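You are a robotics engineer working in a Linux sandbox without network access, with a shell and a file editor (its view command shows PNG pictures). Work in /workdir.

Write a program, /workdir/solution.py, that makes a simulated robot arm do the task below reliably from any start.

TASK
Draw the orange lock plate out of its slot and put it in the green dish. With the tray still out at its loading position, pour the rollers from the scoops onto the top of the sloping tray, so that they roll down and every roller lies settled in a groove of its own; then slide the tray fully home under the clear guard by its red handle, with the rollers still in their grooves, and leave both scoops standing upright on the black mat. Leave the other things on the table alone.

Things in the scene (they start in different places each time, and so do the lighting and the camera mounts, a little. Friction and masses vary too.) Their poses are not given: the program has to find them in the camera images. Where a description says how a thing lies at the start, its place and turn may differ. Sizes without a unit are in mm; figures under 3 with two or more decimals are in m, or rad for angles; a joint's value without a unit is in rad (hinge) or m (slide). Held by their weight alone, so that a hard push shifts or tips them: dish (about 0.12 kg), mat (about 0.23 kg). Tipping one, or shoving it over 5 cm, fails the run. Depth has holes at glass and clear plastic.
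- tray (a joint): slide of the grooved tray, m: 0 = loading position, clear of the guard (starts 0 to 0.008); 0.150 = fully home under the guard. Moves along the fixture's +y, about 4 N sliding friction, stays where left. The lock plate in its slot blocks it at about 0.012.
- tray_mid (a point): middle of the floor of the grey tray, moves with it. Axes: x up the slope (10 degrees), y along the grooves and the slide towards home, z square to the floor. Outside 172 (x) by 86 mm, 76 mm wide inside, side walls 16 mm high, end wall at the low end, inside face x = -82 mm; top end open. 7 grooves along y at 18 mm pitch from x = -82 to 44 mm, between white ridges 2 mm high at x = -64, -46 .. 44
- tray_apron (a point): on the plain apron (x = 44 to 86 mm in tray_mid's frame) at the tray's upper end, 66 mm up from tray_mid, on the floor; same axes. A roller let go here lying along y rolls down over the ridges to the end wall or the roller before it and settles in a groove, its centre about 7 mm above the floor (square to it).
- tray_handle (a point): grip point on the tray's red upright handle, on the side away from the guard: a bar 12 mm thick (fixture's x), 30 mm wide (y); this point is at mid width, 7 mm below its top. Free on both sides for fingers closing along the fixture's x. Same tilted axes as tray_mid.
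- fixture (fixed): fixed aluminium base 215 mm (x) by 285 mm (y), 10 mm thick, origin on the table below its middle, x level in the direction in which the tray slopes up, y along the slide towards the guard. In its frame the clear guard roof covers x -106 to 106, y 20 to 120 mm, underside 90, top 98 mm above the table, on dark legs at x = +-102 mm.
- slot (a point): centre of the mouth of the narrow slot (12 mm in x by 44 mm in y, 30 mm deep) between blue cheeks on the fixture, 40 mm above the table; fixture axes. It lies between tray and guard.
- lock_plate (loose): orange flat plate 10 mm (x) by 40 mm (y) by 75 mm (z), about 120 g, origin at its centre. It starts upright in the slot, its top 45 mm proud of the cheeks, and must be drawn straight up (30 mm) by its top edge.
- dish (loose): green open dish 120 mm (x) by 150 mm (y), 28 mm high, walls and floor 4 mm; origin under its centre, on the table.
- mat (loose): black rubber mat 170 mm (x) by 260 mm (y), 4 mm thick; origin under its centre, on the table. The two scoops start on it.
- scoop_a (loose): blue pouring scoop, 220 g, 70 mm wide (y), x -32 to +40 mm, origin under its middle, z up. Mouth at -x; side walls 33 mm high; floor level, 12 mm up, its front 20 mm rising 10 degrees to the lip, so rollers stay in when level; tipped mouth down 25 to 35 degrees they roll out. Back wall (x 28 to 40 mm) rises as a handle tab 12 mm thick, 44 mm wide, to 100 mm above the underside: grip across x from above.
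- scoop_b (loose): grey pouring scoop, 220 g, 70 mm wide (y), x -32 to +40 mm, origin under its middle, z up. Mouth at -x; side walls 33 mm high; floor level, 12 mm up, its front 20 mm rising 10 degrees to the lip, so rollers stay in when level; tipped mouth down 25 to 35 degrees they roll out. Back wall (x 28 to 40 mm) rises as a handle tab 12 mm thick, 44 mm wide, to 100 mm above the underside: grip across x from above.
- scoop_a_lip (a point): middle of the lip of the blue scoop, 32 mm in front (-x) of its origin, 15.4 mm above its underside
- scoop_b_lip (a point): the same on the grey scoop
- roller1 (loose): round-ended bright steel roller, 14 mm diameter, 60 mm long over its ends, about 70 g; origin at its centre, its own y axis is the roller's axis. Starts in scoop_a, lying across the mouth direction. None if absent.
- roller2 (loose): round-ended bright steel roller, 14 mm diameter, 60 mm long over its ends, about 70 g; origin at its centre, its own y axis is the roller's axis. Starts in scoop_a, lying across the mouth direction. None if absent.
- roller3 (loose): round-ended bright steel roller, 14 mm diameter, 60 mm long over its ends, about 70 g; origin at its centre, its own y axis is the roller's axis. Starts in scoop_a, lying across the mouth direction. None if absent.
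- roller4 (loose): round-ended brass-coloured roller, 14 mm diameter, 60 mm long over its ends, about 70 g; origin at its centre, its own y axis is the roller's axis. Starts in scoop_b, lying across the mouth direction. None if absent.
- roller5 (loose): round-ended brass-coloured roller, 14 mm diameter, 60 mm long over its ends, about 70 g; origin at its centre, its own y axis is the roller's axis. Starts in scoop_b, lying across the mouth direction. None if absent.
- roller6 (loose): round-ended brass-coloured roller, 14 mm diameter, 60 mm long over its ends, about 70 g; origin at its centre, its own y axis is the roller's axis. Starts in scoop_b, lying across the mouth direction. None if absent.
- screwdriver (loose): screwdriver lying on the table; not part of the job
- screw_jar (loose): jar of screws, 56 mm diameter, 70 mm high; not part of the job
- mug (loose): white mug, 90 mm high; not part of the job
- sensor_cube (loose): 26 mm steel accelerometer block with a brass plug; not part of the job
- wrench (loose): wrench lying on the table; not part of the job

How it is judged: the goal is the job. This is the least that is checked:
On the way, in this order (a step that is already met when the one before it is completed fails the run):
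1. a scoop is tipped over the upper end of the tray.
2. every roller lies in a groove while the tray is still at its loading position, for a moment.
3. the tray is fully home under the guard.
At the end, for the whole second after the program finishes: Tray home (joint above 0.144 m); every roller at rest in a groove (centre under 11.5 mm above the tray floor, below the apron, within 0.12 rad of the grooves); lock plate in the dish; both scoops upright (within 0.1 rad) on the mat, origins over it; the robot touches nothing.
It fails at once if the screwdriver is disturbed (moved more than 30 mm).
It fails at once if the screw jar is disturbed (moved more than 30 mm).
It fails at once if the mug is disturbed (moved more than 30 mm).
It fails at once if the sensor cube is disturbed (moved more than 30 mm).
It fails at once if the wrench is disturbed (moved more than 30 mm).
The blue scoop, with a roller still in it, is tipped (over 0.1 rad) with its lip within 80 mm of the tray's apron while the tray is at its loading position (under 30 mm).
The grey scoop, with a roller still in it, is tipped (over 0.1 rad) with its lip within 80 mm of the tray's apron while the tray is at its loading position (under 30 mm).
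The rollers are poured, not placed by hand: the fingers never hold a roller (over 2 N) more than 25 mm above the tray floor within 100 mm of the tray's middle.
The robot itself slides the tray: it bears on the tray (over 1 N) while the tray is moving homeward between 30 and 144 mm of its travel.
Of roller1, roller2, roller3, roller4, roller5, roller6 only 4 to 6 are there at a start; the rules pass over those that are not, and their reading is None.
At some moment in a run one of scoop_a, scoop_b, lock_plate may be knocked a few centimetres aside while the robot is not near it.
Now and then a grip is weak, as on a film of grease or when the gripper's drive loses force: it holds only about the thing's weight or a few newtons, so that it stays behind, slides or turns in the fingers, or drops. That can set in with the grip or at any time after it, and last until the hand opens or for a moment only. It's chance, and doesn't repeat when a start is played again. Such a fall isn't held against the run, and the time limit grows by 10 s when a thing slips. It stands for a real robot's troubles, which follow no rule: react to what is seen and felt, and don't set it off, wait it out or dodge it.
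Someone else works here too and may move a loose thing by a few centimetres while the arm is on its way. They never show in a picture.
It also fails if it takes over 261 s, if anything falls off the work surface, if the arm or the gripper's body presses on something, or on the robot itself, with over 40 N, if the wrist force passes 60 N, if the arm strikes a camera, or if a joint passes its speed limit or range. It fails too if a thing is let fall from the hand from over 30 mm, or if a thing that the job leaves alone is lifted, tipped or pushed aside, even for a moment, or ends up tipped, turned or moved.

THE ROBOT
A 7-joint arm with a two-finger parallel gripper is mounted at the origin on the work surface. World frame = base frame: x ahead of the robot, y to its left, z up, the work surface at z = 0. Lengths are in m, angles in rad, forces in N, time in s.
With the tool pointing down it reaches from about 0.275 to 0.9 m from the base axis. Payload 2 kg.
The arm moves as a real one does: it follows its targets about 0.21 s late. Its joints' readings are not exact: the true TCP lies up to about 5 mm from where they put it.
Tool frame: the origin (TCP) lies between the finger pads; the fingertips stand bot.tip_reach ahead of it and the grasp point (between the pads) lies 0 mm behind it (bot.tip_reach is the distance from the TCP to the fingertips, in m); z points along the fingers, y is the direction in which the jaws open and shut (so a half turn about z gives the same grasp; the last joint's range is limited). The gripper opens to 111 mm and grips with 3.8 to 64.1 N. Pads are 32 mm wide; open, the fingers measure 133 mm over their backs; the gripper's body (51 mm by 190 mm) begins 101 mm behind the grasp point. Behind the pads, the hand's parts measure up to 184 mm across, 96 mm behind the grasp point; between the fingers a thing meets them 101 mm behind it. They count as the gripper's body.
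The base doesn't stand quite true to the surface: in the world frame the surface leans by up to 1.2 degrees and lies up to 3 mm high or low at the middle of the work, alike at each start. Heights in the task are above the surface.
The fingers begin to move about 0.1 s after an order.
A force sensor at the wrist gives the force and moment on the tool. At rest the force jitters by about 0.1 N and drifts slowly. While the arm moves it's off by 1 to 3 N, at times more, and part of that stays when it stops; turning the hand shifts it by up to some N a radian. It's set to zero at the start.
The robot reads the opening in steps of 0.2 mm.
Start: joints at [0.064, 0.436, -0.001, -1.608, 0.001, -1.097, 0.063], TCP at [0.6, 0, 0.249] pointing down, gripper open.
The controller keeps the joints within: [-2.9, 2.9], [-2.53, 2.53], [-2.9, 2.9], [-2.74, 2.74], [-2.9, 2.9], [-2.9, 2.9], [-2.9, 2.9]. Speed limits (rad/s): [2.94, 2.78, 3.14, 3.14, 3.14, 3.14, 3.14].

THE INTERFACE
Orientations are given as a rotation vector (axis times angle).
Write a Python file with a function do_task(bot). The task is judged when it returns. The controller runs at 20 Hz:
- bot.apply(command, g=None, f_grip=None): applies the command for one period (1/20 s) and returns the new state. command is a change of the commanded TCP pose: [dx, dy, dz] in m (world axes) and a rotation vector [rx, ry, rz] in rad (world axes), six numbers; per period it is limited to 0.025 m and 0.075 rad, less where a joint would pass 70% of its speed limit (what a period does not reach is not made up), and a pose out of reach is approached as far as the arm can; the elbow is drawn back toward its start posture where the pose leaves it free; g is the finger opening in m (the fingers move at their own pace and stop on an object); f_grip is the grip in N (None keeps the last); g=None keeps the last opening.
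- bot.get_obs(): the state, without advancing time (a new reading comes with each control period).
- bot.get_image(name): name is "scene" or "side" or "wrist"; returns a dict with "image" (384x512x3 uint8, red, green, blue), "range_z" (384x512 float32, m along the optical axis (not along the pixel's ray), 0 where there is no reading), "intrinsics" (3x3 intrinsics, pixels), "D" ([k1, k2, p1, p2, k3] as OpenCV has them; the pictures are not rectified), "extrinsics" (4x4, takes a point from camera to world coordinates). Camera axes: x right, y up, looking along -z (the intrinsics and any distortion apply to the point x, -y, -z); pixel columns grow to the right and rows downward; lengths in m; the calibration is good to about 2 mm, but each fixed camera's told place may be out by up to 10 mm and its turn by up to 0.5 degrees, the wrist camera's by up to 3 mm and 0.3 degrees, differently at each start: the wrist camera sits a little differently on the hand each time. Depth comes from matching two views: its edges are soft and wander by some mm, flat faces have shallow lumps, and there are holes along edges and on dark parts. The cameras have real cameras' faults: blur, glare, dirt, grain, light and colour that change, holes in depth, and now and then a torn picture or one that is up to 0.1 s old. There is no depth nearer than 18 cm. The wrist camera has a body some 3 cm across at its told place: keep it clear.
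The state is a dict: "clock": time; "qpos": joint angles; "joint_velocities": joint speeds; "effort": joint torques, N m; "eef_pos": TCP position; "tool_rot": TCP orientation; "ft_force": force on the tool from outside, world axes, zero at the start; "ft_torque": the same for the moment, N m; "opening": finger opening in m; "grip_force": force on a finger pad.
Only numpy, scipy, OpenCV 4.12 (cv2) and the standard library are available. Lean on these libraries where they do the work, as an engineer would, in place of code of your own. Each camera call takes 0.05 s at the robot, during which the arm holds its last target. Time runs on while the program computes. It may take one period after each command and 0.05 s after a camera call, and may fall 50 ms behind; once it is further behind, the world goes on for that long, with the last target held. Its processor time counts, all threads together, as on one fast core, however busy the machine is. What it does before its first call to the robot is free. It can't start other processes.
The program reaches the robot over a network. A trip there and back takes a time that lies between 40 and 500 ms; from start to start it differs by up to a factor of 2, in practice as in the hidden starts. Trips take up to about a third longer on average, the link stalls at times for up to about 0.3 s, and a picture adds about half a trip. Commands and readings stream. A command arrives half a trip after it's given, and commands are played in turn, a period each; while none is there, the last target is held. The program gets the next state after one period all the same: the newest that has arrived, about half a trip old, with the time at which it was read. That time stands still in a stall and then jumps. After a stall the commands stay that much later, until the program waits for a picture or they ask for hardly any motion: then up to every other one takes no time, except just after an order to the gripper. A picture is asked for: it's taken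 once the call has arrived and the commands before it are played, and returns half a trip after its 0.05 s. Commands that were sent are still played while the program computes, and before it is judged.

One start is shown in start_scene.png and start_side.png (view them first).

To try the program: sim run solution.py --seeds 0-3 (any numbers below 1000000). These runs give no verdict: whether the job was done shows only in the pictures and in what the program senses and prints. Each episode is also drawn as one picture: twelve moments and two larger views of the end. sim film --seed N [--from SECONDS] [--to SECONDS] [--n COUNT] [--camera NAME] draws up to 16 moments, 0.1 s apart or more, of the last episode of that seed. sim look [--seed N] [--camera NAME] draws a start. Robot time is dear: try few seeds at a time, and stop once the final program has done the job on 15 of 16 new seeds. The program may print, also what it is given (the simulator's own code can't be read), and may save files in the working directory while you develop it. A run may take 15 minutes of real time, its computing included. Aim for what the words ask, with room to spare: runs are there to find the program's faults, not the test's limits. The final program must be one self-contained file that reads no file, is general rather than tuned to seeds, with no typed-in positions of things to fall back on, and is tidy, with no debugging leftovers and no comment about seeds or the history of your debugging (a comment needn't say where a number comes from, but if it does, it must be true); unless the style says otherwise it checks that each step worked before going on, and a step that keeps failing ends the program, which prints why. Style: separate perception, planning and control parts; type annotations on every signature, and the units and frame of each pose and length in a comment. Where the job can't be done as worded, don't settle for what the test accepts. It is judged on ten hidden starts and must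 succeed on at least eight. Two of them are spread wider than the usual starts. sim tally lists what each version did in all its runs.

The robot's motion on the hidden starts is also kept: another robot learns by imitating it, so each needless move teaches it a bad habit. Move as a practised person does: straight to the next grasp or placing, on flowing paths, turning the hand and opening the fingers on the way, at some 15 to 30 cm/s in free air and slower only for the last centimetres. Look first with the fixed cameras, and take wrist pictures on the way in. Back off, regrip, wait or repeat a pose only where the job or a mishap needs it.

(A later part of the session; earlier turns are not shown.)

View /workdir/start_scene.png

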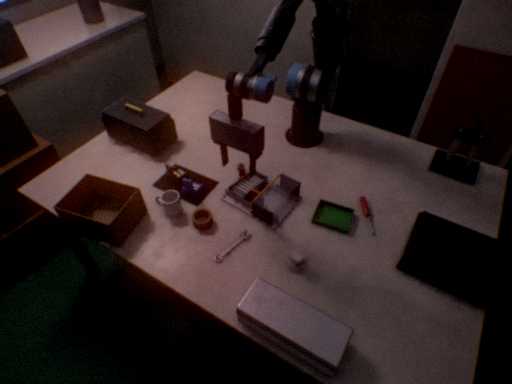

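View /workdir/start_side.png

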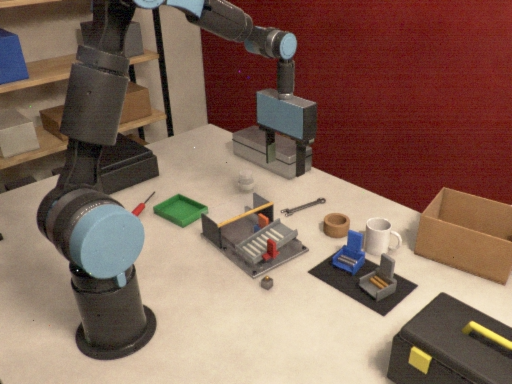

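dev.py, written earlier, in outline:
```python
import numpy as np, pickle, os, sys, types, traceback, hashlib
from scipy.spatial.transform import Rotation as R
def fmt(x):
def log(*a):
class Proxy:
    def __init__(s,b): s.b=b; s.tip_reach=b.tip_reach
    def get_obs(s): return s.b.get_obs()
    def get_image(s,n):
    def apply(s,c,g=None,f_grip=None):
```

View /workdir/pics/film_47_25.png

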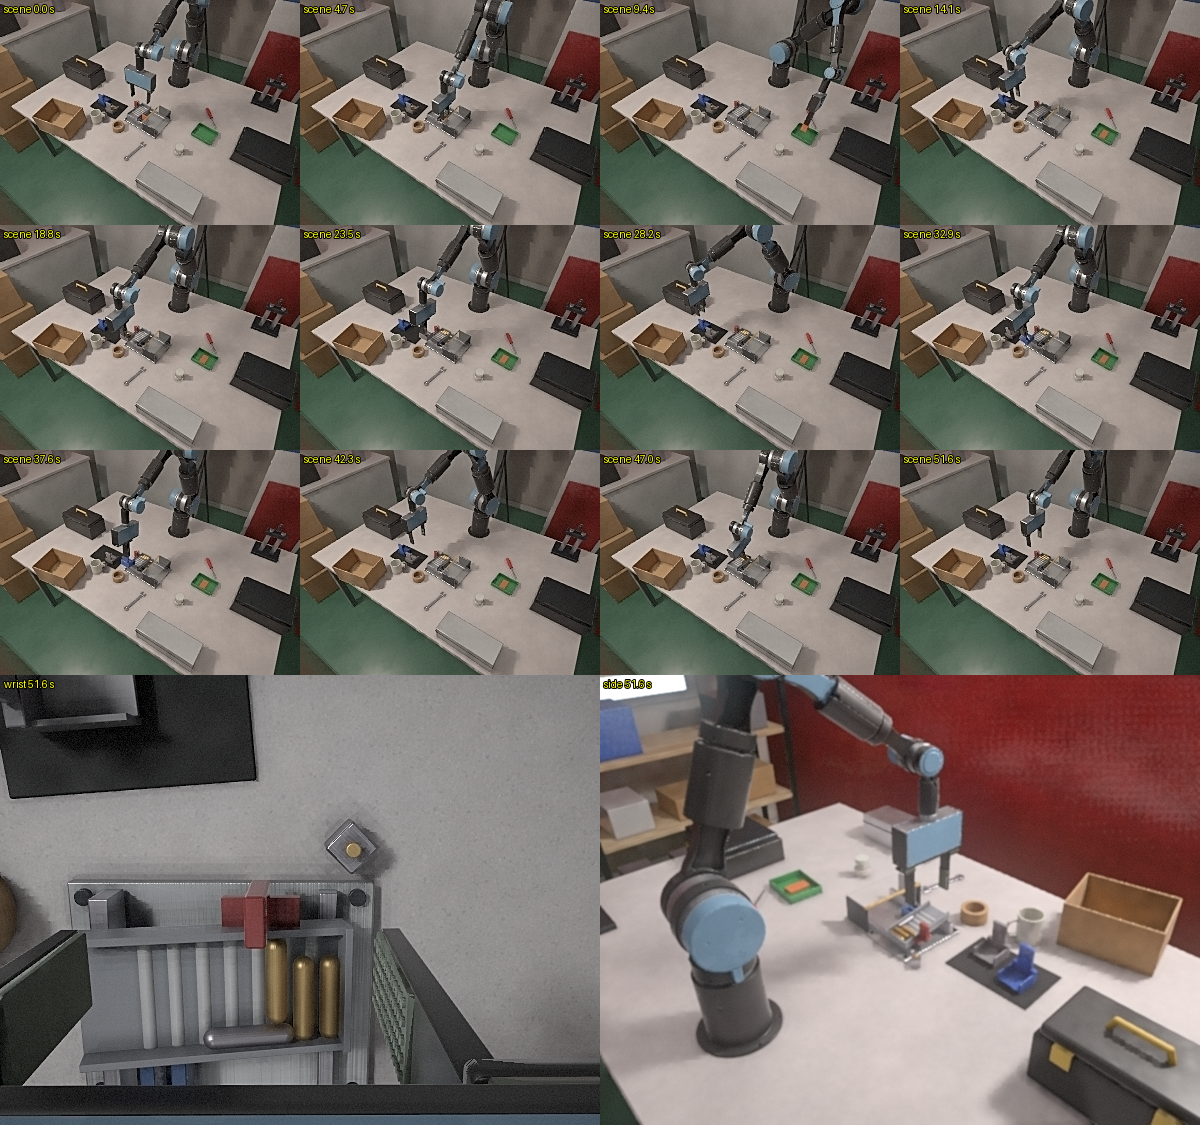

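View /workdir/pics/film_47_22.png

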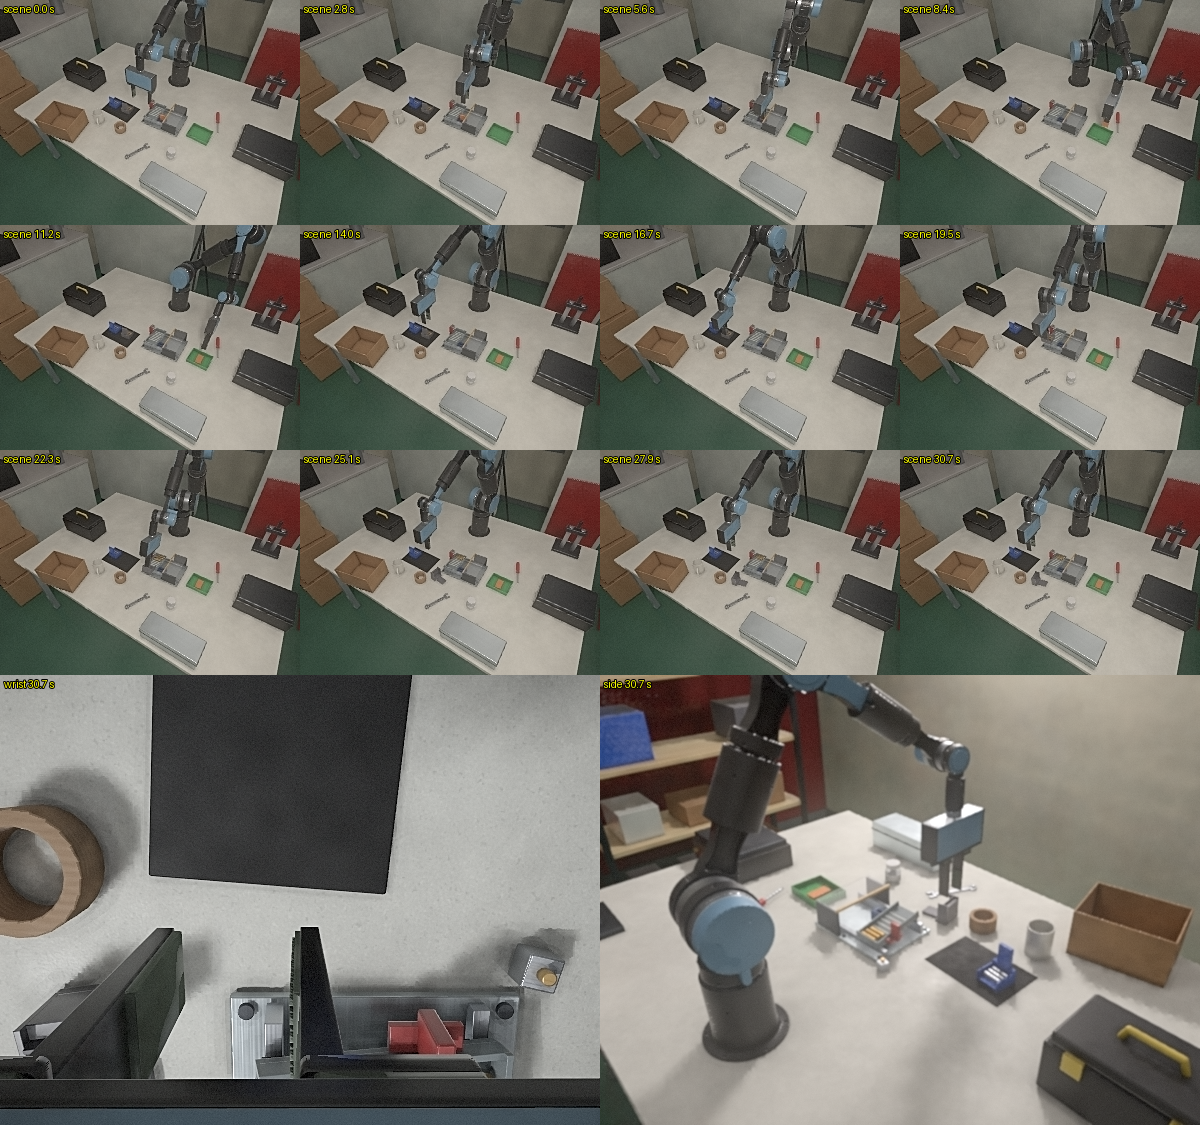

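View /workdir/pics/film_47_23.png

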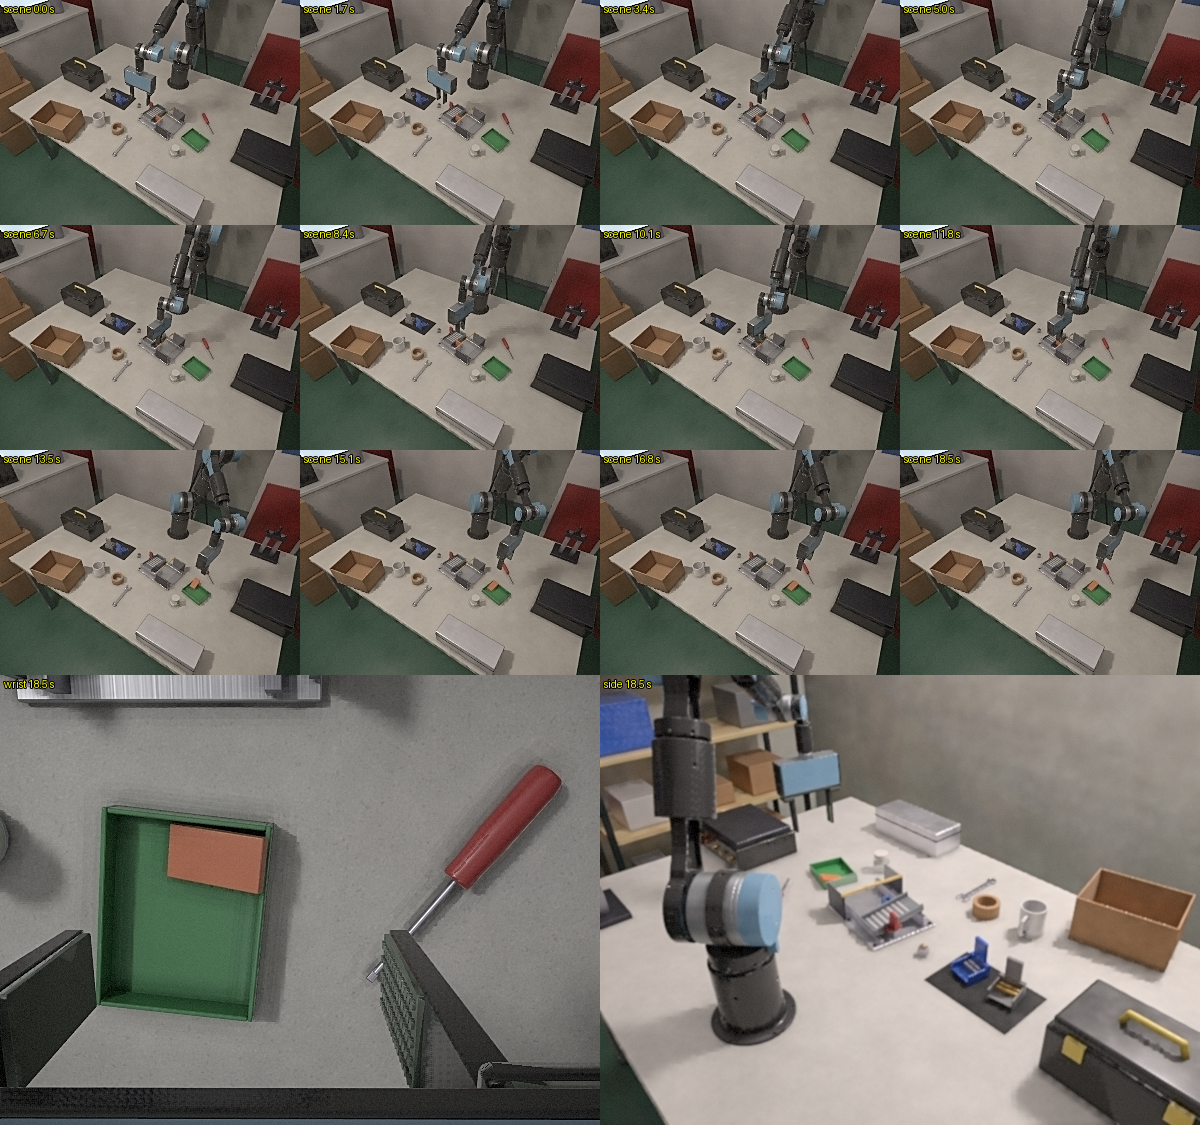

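```bash
cd /workdir && python3 - <<'P'
import pickle,cv2,numpy as np
d=pickle.load(open('rec/s25.pkl','rb'))
for i,(n,im,o) in enumerate(d['shots']): print(i,n,round(o['clock'],1))
ims=[d['shots'][i][1]['image'][...,::-1] for i in (9,10,11,13)]
cv2.imwrite('pics/a.png',np.vstack([np.hstack(ims[:2]),np.hstack(ims[2:])]))
P
grep -E "^seed|in scoop|load" all.txt | awk '/^seed/{print} /load/{print}' | tail -80
```

View /workdir/pics/a.png

```text
0 wrist 0.1
1 side 0.3
2 wrist 3.3
3 wrist 8.2
4 side 14.3
5 wrist 14.8
6 wrist 19.1
7 wrist 24.3
8 side 27.8
9 wrist 28.4
10 wrist 33.1
11 wrist 38.9
12 side 42.8
13 wrist 43.4
14 wrist 48.3
15 wrist 48.8
16 wrist 49.2
17 wrist 49.7
18 wrist 50.2
    load [-74.  -60.  -46.  -32.5 -18.5  -2. ] [14.1  15.45 16.03 14.91 13.85 14.17] [-2.28  0.    1.14  0.    1.14  0.  ] [2 3]
    load [-74.5 -56.5 -38.  -20.5  -3.   15.5] [13.96 13.73 13.92 13.89 14.1  14.02] [-2.28  2.28 -1.14  1.14 -2.28 -1.14] []
seed 6: ran (56.73 s, 1.67 s of it while the program computed)
    load [-75.5 -61.  -47.  -32. ] [13.36 15.59 15.9  15.  ] [ 3.42  1.14 -1.14 -2.28] [1 2 3]
    load [-74.5 -56.5 -38.  -20.5] [13.66 13.74 13.88 14.01] [ 1.14  2.28  0.   -1.14] []
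seed 7: ran (56.83 s, 1.7 s of it while the program computed)
    load [-74.  -61.5 -46.5 -33.  -19. ] [13.82 14.87 15.76 15.08 14.13] [-1.14  2.28 -1.14 -2.28 -2.28] [1 2 3]
    load [-74.  -57.5 -39.5 -20.5  -3. ] [13.87 13.19 13.37 14.12 14.2 ] [ 0.    2.28  2.28 -3.42  1.14] []
seed 2 drawn, picture: /workdir/pics/film_29_2.png
seed 3 drawn, picture: /workdir/pics/film_29_3.png
seed 4 drawn, picture: /workdir/pics/film_29_4.png
seed 5 drawn, picture: /workdir/pics/film_29_5.png
seed 6 drawn, picture: /workdir/pics/film_29_6.png
seed 7 drawn, picture: /workdir/pics/film_29_7.png
seed 8: ran (60.94 s, 2.28 s of it while the program computed)
    load [-75.  -61.5 -47.  -32.  -19. ] [12.99 15.01 15.93 14.5  13.77] [ 2.28  2.28 -5.7  -2.28  1.14] [1 2 3]
    load [-74.5 -56.5 -38.  -20.   -2.5] [13.58 13.65 13.87 13.86 13.98] [ 4.56  1.14 -4.56  1.14  0.  ] []
seed 9: ran (56.38 s, 1.98 s of it while the program computed)
    load [-74.5 -61.  -46.  -33.5 -18.5] [13.97 15.66 15.86 14.92 13.95] [-1.14 -1.14  1.14 -1.14 -3.42] [1 2 3]
    load [-74.5 -55.5 -38.5 -20.   -2.5] [13.8  13.65 13.92 13.74 13.82] [-1.14  0.    0.   -4.56  0.  ] []
seed 10: ran (56.46 s, 1.62 s of it while the program computed)
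    load [-75.5 -61.  -46.5 -33.  -19.   -2.5] [14.27 15.52 15.52 14.95 13.74 13.96] [-1.14  0.    3.42 -1.14  3.42 -1.14] [1 2 3]
    load [-75.  -57.  -38.5 -20.5  -2.5  15. ] [14.21 13.94 13.88 13.8  13.7  14.01] [ 0.   -1.14 -1.14  3.42  1.14  3.42] []
seed 11: ran (58.52 s, 2.77 s of it while the program computed)
    load [-74.5 -60.5 -47.  -32.5] [14.09 15.74 16.03 14.79] [ 0.   -1.14 -1.14 -1.14] [2 3]
    load [-74.5 -56.  -38.  -20.5] [14.05 13.73 13.91 13.55] [ 1.14 -4.56  2.28  1.14] []
seed 12: ran (65.51 s, 2.78 s of it while the program computed)
    load [-74.  -61.  -47.  -32.5 -18.   -3. ] [14.01 15.63 15.88 15.04 13.78 13.71] [ 0.    1.14 -1.14  1.14  2.28 -3.42] [1 2 3]
    load [-74.5 -56.  -38.5 -20.5  -3.   15.5] [14.13 13.66 14.13 14.04 13.96 13.74] [-3.42 -2.28  3.42  0.    0.    1.14] []
seed 13: ran (56.25 s, 2.17 s of it while the program computed)
    load [-74.  -60.5 -47.  -32.5] [13.72 15.6  15.92 15.2 ] [1.14 1.14 4.56 2.28] [2 3]
    load [-74.  -56.5 -37.5 -20.5] [13.94 13.88 13.72 14.04] [ 0.    3.42  2.28 -1.14] []
seed 14: ran (58.28 s, 1.92 s of it while the program computed)
    load [-75.  -61.5 -47.  -33.5] [13.45 15.62 15.63 14.8 ] [ 1.14  1.14 -1.14  1.14] [1 2 3]
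    load [-74.  -57.5 -38.5 -20.5] [13.41 13.82 13.63 13.61] [0.   1.14 1.14 0.  ] []
seed 15: ran (59.75 s, 1.72 s of it while the program computed)
    load [-75.  -60.5 -46.5 -33.5 -19. ] [13.51 15.55 15.72 14.87 13.65] [ 1.14  1.14 -2.28  1.14  0.  ] [2 3]
    load [-74.  -57.  -38.5 -20.5  -3.5] [12.83 13.72 14.06 13.7  13.88] [ 0.    5.7  -2.28  0.    3.42] []
seed 8 drawn, picture: /workdir/pics/film_37_8.png
seed 9 drawn, picture: /workdir/pics/film_37_9.png
seed 10 drawn, picture: /workdir/pics/film_37_10.png
seed 11 drawn, picture: /workdir/pics/film_37_11.png
seed 12 drawn, picture: /workdir/pics/film_37_12.png
seed 13 drawn, picture: /workdir/pics/film_37_13.png
seed 14 drawn, picture: /workdir/pics/film_37_14.png
seed 15 drawn, picture: /workdir/pics/film_37_15.png
seed 16: stopped at 12.44 s: the force at the wrist passed 60 N (12.44 s, 0.97 s of it while the program computed)
seed 17: stopped at 10.25 s: the force at the wrist passed 60 N (10.25 s, 0.73 s of it while the program computed)
seed 18: ran (58.43 s, 1.72 s of it while the program computed)
    load [-75.  -61.  -46.5 -32.5 -19. ] [13.83 15.7  15.98 14.89 14.46] [ 1.14 -1.14  1.14 -1.14  1.14] [1 2 3]
    load [-75.  -57.  -38.5 -20.5  -3. ] [14.22 13.96 13.96 14.04 14.08] [ 0.   -1.14  0.   -5.7   0.  ] []
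seed 19: ran (63.09 s, 2.48 s of it while the program computed)
    load [-74.5 -57.  -39.  -25.  -11. ] [14.27 14.52 14.33 15.86 15.8 ] [ 2.28  0.   -2.28  3.42  0.  ] [3 4]
    load [-75.  -56.  -38.5 -20.   -1.5] [14.09 14.02 13.76 14.15 13.72] [3.42 2.28 0.   1.14 0.  ] []
seed 20: ran (36.08 s, 3.67 s of it while the program computed)
seed 21: ran (63.3 s, 2.29 s of it while the program computed)
    load [-73.  -60.5 -47.  -32.  -18.5] [13.7  15.78 15.81 14.33 13.78] [ 0.    0.    0.   -4.56  0.  ] [2 3]
    load [-74.  -56.5 -38.  -20.5  -2.5] [13.89 14.04 13.91 13.5  13.76] [-1.14  0.    0.   -1.14  1.14] []
seed 16 drawn, picture: /workdir/pics/film_43_16.png
seed 17 drawn, picture: /workdir/pics/film_43_17.png
seed 18 drawn, picture: /workdir/pics/film_43_18.png
seed 19 drawn, picture: /workdir/pics/film_43_19.png
seed 20 drawn, picture: /workdir/pics/film_43_20.png
seed 21 drawn, picture: /workdir/pics/film_43_21.png
seed 22: ran (30.67 s, 1.68 s of it while the program computed)
seed 23: ran (18.48 s, 1.33 s of it while the program computed)
seed 24: ran (59.43 s, 1.68 s of it while the program computed)
    load [-74.  -60.  -46.5 -33.  -18.   -2.5] [14.08 15.69 16.16 14.93 13.97 14.1 ] [ 3.42 -2.28  1.14 -1.14 -2.28 -1.14] [2 3]
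    load [-73.5 -56.  -38.5 -20.5  -2.   16. ] [14.09 14.1  14.02 13.97 13.79 13.98] [ 4.56  1.14 -2.28  2.28  0.   -3.42] []
seed 25: ran (51.63 s, 2.01 s of it while the program computed)
    load [-74. -60. -47.] [13.39 15.12 15.76] [-1.14  0.    3.42] [2]
    load [-74.5 -56.5 -38. ] [13.02 13.32 13.84] [1.14 2.28 1.14] []
    load [-74.  -57.5 -38. ] [13.61 13.49 13.88] [-1.14  2.28  0.  ] []
    load [-75.  -57.5 -38.5] [13.11 13.53 13.89] [ 0.    2.28 -1.14] []
    load [-74.5 -57.  -38.5] [13.29 13.61 14.08] [ 0.    3.42 -1.14] []
    load [-74.5 -57.  -38.5] [13.47 12.98 13.91] [-1.14  2.28 -1.14] []
seed 22 drawn, picture: /workdir/pics/film_47_22.png
seed 23 drawn, picture: /workdir/pics/film_47_23.png
seed 24 drawn, picture: /workdir/pics/film_47_24.png
seed 25 drawn, picture: /workdir/pics/film_47_25.png
```

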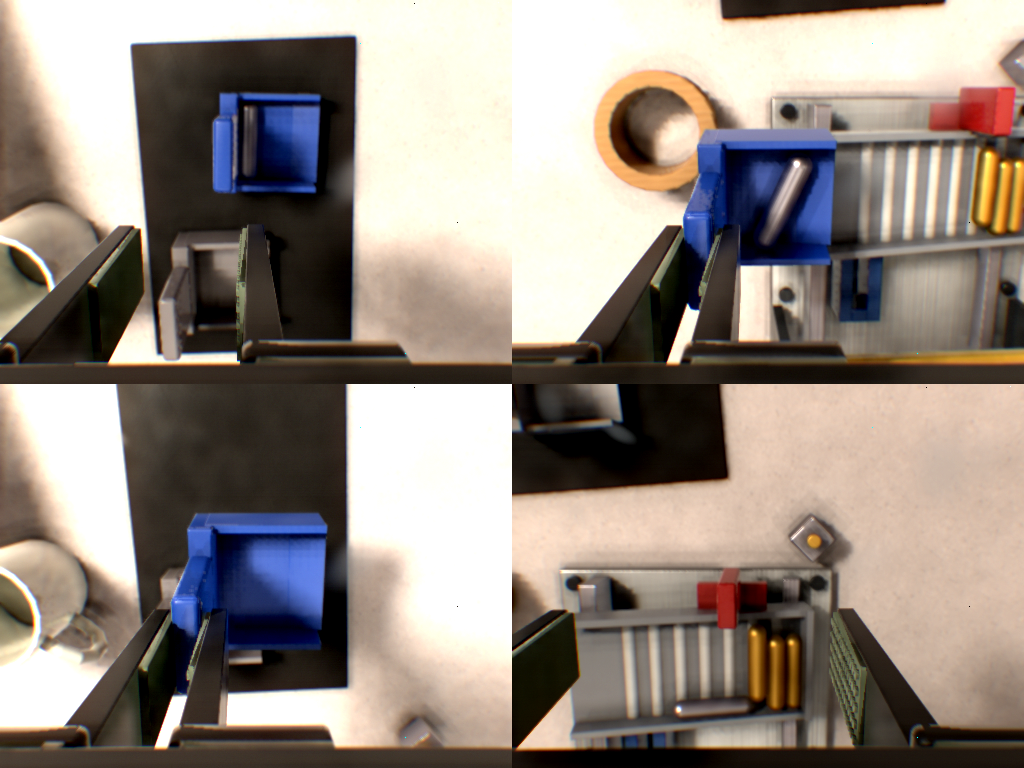

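```bash
cd /workdir && cat > t10.py <<'P'
import pickle,numpy as np,glob
from dev import S
from scipy.spatial.transform import Rotation as R
np.set_printoptions(precision=2,suppress=True,linewidth=200)
for s in list(range(2,16))+[18,19,21,24,25]:
    d=pickle.load(open(f'rec/s{s}.pkl','rb'))
    q=np.array([st[3]['qpos'] for st in d['steps']]); k=np.abs(q[:,6]).argmax(); o=d['steps'][k][3]
    T=R.from_rotvec(o['tool_rot']).as_matrix(); p=o['eef_pos']
    dish=[a[3] for _,_,a in d['log'] if a[0]=='dish'][0]; fx=[a[4] for _,_,a in d['log'] if a[0]=='station'][0]
    print(s,'az %.0f th %.0f tilt %.0f r %.2f'%(np.degrees(np.arctan2(p[1],p[0])),np.degrees(np.arctan2(T[1,0],T[0,0]))+90,np.degrees(np.arccos(-T[2,2])),np.hypot(*p[:2])),q[k],'max',np.abs(q).max(0),(S.inverse(fx)@dish)[:2,3],'dishyaw %.0f'%np.degrees(S.yaw_of(dish)))
P
python3 t10.py
```

```text
2 az 30 th -9 tilt 42 r 0.61 [ 1.5   1.07 -0.83 -2.06 -0.02  0.06  2.85] max [1.54 1.14 0.84 2.1  0.27 1.14 2.85] [-0.01  0.27] dishyaw -3
3 az 38 th 2 tilt 42 r 0.63 [ 1.59  1.05 -0.81 -2.04 -0.07  0.1   2.83] max [1.64 1.13 0.83 2.05 0.28 1.18 2.83] [-0.   0.3] dishyaw -3
4 az 43 th -9 tilt 45 r 0.63 [ 1.75  1.22 -0.89 -1.89  0.22 -0.17  2.89] max [1.79 1.22 0.9  1.97 0.22 1.23 2.89] [-0.15  0.29] dishyaw -2
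5 az 36 th -5 tilt 43 r 0.68 [ 1.52  1.11 -0.82 -1.89 -0.04 -0.04  2.87] max [1.56 1.17 0.84 2.03 0.28 1.18 2.87] [0.   0.29] dishyaw -3
6 az 46 th -3 tilt 43 r 0.54 [ 1.92  1.14 -0.86 -2.11  0.22 -0.04  2.89] max [1.97 1.15 0.89 2.12 0.23 1.26 2.89] [-0.19  0.39] dishyaw -17
7 az 28 th -6 tilt 39 r 0.58 [ 1.43  0.95 -0.8  -2.15 -0.12  0.13  2.8 ] max [1.49 1.11 0.82 2.17 0.28 1.18 2.8 ] [-0.02  0.28] dishyaw -9
8 az 42 th 7 tilt 41 r 0.63 [ 1.64  1.03 -0.8  -2.04 -0.1   0.09  2.82] max [1.7  1.12 0.82 2.07 0.28 1.16 2.82] [0.03 0.25] dishyaw -11
9 az 36 th 7 tilt 42 r 0.67 [ 1.45  1.01 -0.76 -2.01 -0.09  0.16  2.66] max [1.48 1.08 0.77 2.03 0.24 1.21 2.66] [0.05 0.28] dishyaw -17
10 az 30 th -8 tilt 39 r 0.59 [ 1.46  0.97 -0.8  -2.1  -0.1   0.04  2.84] max [1.56 1.14 0.84 2.13 0.29 1.19 2.84] [-0.05  0.26] dishyaw 3
11 az 46 th -11 tilt 44 r 0.61 [ 1.84  1.24 -0.92 -1.86  0.3  -0.28  2.89] max [1.88 1.24 0.94 1.89 0.3  1.29 2.89] [-0.23  0.26] dishyaw 6
12 az 43 th -8 tilt 45 r 0.62 [ 1.77  1.2  -0.88 -1.92  0.2  -0.14  2.89] max [1.81 1.2  0.9  1.96 0.2  1.24 2.89] [-0.16  0.34] dishyaw -13
13 az 38 th -5 tilt 43 r 0.67 [ 1.56  1.13 -0.83 -1.87 -0.01 -0.08  2.88] max [1.6  1.17 0.85 2.04 0.27 1.18 2.88] [-0.    0.24] dishyaw -14
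14 az 42 th 8 tilt 40 r 0.58 [ 1.69  0.97 -0.81 -2.15 -0.11  0.14  2.8 ] max [1.75 1.11 0.83 2.17 0.29 1.39 2.8 ] [-0.14  0.28] dishyaw 5
15 az 36 th -11 tilt 45 r 0.69 [ 1.53  1.19 -0.85 -1.81  0.08 -0.12  2.88] max [1.56 1.19 0.86 2.14 0.26 1.12 2.88] [0.01 0.28] dishyaw 2
18 az 50 th -10 tilt 45 r 0.62 [ 1.9   1.27 -0.96 -1.78  0.34 -0.37  2.89] max [1.93 1.27 0.97 2.12 0.34 1.14 2.89] [-0.14  0.25] dishyaw 14
19 az 42 th -10 tilt 45 r 0.65 [ 1.71  1.22 -0.89 -1.81  0.2  -0.23  2.89] max [1.74 1.22 0.91 2.15 0.2  1.12 2.89] [-0.06  0.33] dishyaw -3
21 az 33 th -9 tilt 44 r 0.68 [ 1.47  1.14 -0.83 -1.86 -0.   -0.06  2.87] max [1.51 1.17 0.84 1.96 0.27 1.24 2.87] [-0.03  0.29] dishyaw 17
24 az 44 th 1 tilt 42 r 0.60 [ 1.77  1.07 -0.84 -2.03  0.03 -0.04  2.88] max [1.83 1.17 0.87 2.04 0.27 1.41 2.88] [-0.2   0.25] dishyaw 15
25 az 45 th -3 tilt 45 r 0.61 [ 1.79  1.18 -0.87 -1.97  0.15 -0.07  2.89] max [1.82 1.18 0.88 1.98 0.25 1.22 2.89] [-0.13  0.39] dishyaw -5
```

```bash
cd /workdir && cat > t11.py <<'P'
import pickle,numpy as np,sys
from scipy.spatial.transform import Rotation as R
np.set_printoptions(precision=2,suppress=True,linewidth=200)
d=pickle.load(open(f'rec/s{sys.argv[1]}.pkl','rb'))
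p=d['steps'][0][3]['eef_pos'].copy()
for k,(c,g,f,o) in enumerate(d['steps']):
    p=p+c[:3]
    if k%8==0 and o['clock']<float(sys.argv[2]):
        T=R.from_rotvec(o['tool_rot']).as_matrix()
        print('%.1f'%o['clock'],o['eef_pos'],'th %.0f tilt %.0f'%(np.degrees(np.arctan2(T[1,0],T[0,0]))+90,np.degrees(np.arccos(min(1,-T[2,2])))),o['qpos'],(o['eef_pos']-p)*1000)
P
python3 t11.py 18 21
```

```text
0.8 [0.6  0.   0.25] th 90 tilt 0 [ 0.06  0.44 -0.   -1.61  0.   -1.1   0.06] [ 0.04 -0.12  0.  ]
1.2 [0.6  0.   0.25] th 87 tilt 0 [ 0.08  0.44 -0.01 -1.61  0.   -1.1   0.11] [  8.37 -27.27   1.26]
1.6 [0.59 0.05 0.25] th 69 tilt 0 [ 0.19  0.43 -0.07 -1.62  0.03 -1.09  0.48] [ 11.19 -35.83   1.63]
2.0 [0.57 0.1  0.25] th 46 tilt 0 [ 0.32  0.43 -0.13 -1.63  0.07 -1.08  0.93] [ 11.37 -35.72   2.93]
2.3 [0.56 0.13 0.24] th 30 tilt 0 [ 0.41  0.44 -0.17 -1.64  0.09 -1.07  1.27] [ 15.33 -49.24   3.56]
2.8 [0.55 0.17 0.24] th 10 tilt 1 [ 0.52  0.45 -0.22 -1.63  0.12 -1.07  1.67] [ 12.03 -41.91   2.66]
3.7 [0.54 0.22 0.24] th -9 tilt 1 [ 0.6   0.46 -0.22 -1.63  0.12 -1.07  2.07] [ 0.69 -0.35  1.03]
4.1 [0.54 0.21 0.23] th -9 tilt 1 [ 0.58  0.46 -0.21 -1.65  0.12 -1.04  2.07] [ 3.17 13.46 59.61]
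4.5 [0.53 0.19 0.14] th -10 tilt 0 [ 0.54  0.55 -0.18 -1.76  0.13 -0.85  2.04] [ 1.61  4.07 49.45]
4.9 [0.53 0.19 0.09] th -10 tilt 0 [ 0.51  0.62 -0.15 -1.81  0.13 -0.74  2.04] [ 0.34 -0.32 10.41]
5.2 [0.53 0.19 0.08] th -10 tilt 0 [ 0.5   0.62 -0.13 -1.82  0.12 -0.71  2.05] [0.69 0.19 1.53]
5.7 [0.53 0.19 0.08] th -10 tilt 0 [ 0.49  0.62 -0.12 -1.82  0.11 -0.71  2.06] [ 0.55  0.05 -2.83]
6.0 [0.53 0.19 0.09] th -10 tilt 0 [ 0.48  0.6  -0.11 -1.81  0.1  -0.74  2.07] [  0.68  -2.02 -42.46]
6.5 [0.53 0.2  0.16] th -10 tilt 0 [ 0.5   0.51 -0.11 -1.77  0.07 -0.88  2.11] [ 21.2  -48.18 -37.17]
6.9 [0.5  0.28 0.2 ] th -10 tilt 0 [ 0.63  0.45 -0.09 -1.74  0.05 -0.95  2.27] [ 33.72 -73.78   1.45]
7.3 [0.45 0.38 0.2 ] th -10 tilt 1 [ 0.79  0.47 -0.05 -1.69  0.04 -0.97  2.47] [ 33.97 -74.3    3.7 ]
7.7 [0.41 0.47 0.2 ] th -10 tilt 1 [ 0.93  0.52 -0.01 -1.6   0.02 -1.01  2.65] [ 13.99 -29.66   3.53]
8.3 [0.4 0.5 0.2] th -10 tilt 1 [ 0.96  0.55 -0.   -1.57  0.01 -1.02  2.7 ] [ 1.25 -0.78  1.78]
8.7 [0.4  0.5  0.19] th -10 tilt 4 [ 1.02  0.55 -0.04 -1.61 -0.05 -0.95  2.76] [ 3.01  6.27 28.11]
9.1 [0.39 0.49 0.14] th -10 tilt 23 [ 1.54  0.75 -0.57 -1.73 -0.01 -0.63  2.88] [-2.67  7.72 28.16]
9.5 [0.39 0.48 0.09] th -10 tilt 42 [ 1.87  1.16 -0.93 -1.78  0.25 -0.43  2.89] [-3.41  2.3  27.5 ]
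9.9 [0.4  0.48 0.06] th -10 tilt 45 [ 1.9   1.26 -0.96 -1.78  0.33 -0.38  2.89] [-0.21  1.    5.22]
10.3 [0.4  0.48 0.06] th -10 tilt 45 [ 1.9   1.27 -0.96 -1.78  0.34 -0.37  2.89] [1.13 0.05 1.88]
10.7 [0.39 0.48 0.06] th -10 tilt 45 [ 1.9   1.27 -0.96 -1.78  0.34 -0.38  2.89] [ 19.71  -4.09 -21.74]
11.1 [0.37 0.48 0.09] th -7 tilt 40 [ 1.92  1.14 -0.95 -1.79  0.32 -0.45  2.8 ] [  1.85   0.27 -39.83]
11.5 [0.36 0.48 0.15] th 3 tilt 15 [ 1.53  0.71 -0.62 -1.71  0.25 -0.72  2.4 ] [-11.31  20.35 -32.14]
11.9 [0.39 0.43 0.18] th 9 tilt 1 [ 1.18  0.57 -0.4  -1.66  0.26 -0.94  2.1 ] [-24.51  70.    -1.31]
12.3 [0.42 0.33 0.19] th 10 tilt 1 [ 0.99  0.5  -0.37 -1.76  0.23 -0.92  1.93] [-28.1   73.39   0.5 ]
12.7 [0.46 0.23 0.19] th 10 tilt 1 [ 0.79  0.46 -0.35 -1.81  0.21 -0.9   1.74] [-28.89  75.93   0.43]
13.1 [0.5  0.13 0.19] th 10 tilt 1 [ 0.55  0.45 -0.32 -1.81  0.19 -0.91  1.54] [-29.17  76.03   0.54]
13.5 [0.55 0.02 0.19] th 9 tilt 1 [ 0.31  0.47 -0.29 -1.75  0.18 -0.94  1.35] [-28.86  76.42   1.14]
13.9 [ 0.58 -0.07  0.2 ] th 10 tilt 1 [ 0.1   0.52 -0.24 -1.65  0.16 -0.99  1.21] [-24.17  65.37   1.74]
14.6 [ 0.61 -0.14  0.2 ] th 10 tilt 1 [-0.05  0.57 -0.19 -1.56  0.13 -1.03  1.13] [0.32 1.55 1.2 ]
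15.3 [ 0.61 -0.14  0.19] th 10 tilt 1 [-0.07  0.57 -0.16 -1.57  0.11 -1.02  1.14] [ 6.15 27.85 41.81]
15.7 [ 0.6  -0.18  0.13] th 10 tilt 0 [-0.15  0.64 -0.13 -1.62  0.1  -0.9   1.08] [ 0.79  4.74 44.92]
16.1 [ 0.6  -0.19  0.08] th 10 tilt 0 [-0.17  0.7  -0.11 -1.65  0.1  -0.8   1.07] [ 0.22  0.24 10.65]
16.5 [ 0.6  -0.19  0.07] th 10 tilt 0 [-0.18  0.71 -0.09 -1.66  0.09 -0.78  1.08] [ 0.79 -0.11  1.65]
16.9 [ 0.6  -0.19  0.07] th 10 tilt 0 [-0.19  0.71 -0.08 -1.66  0.07 -0.78  1.09] [ 0.89 -0.01  0.17]
17.3 [ 0.6  -0.19  0.07] th 10 tilt 1 [-0.2   0.71 -0.07 -1.67  0.06 -0.78  1.1 ] [ -0.51   0.22 -28.18]
17.7 [ 0.6  -0.19  0.1 ] th 10 tilt 0 [-0.2   0.66 -0.06 -1.65  0.05 -0.84  1.11] [ -1.23 -14.55 -62.14]
18.1 [ 0.6  -0.17  0.17] th 9 tilt 1 [-0.17  0.57 -0.06 -1.6   0.04 -0.98  1.18] [ -7.93 -84.72 -25.72]
18.5 [ 0.61 -0.08  0.2 ] th 3 tilt 2 [-0.02  0.54 -0.06 -1.58  0.04 -1.05  1.43] [  -9.41 -106.04    2.27]
18.9 [0.62 0.04 0.2 ] th -5 tilt 3 [ 0.15  0.57 -0.06 -1.53  0.05 -1.1   1.74] [ -5.06 -66.9    3.94]
19.3 [0.63 0.1  0.2 ] th -9 tilt 4 [ 0.23  0.59 -0.04 -1.48  0.05 -1.13  1.9 ] [ 0.55 -4.58  2.82]
20.0 [0.63 0.1  0.19] th -10 tilt 4 [ 0.22  0.6  -0.02 -1.48  0.05 -1.13  1.93] [ 0.17  0.19 33.7 ]
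20.4 [0.63 0.1  0.14] th -10 tilt 4 [ 0.22  0.64 -0.01 -1.54  0.04 -1.02  1.93] [ 2.55 -1.03 13.25]
20.8 [0.63 0.11 0.13] th -10 tilt 0 [ 0.25  0.63 -0.03 -1.62  0.03 -0.91  1.94] [ 1.91 -0.52 -1.39]
```

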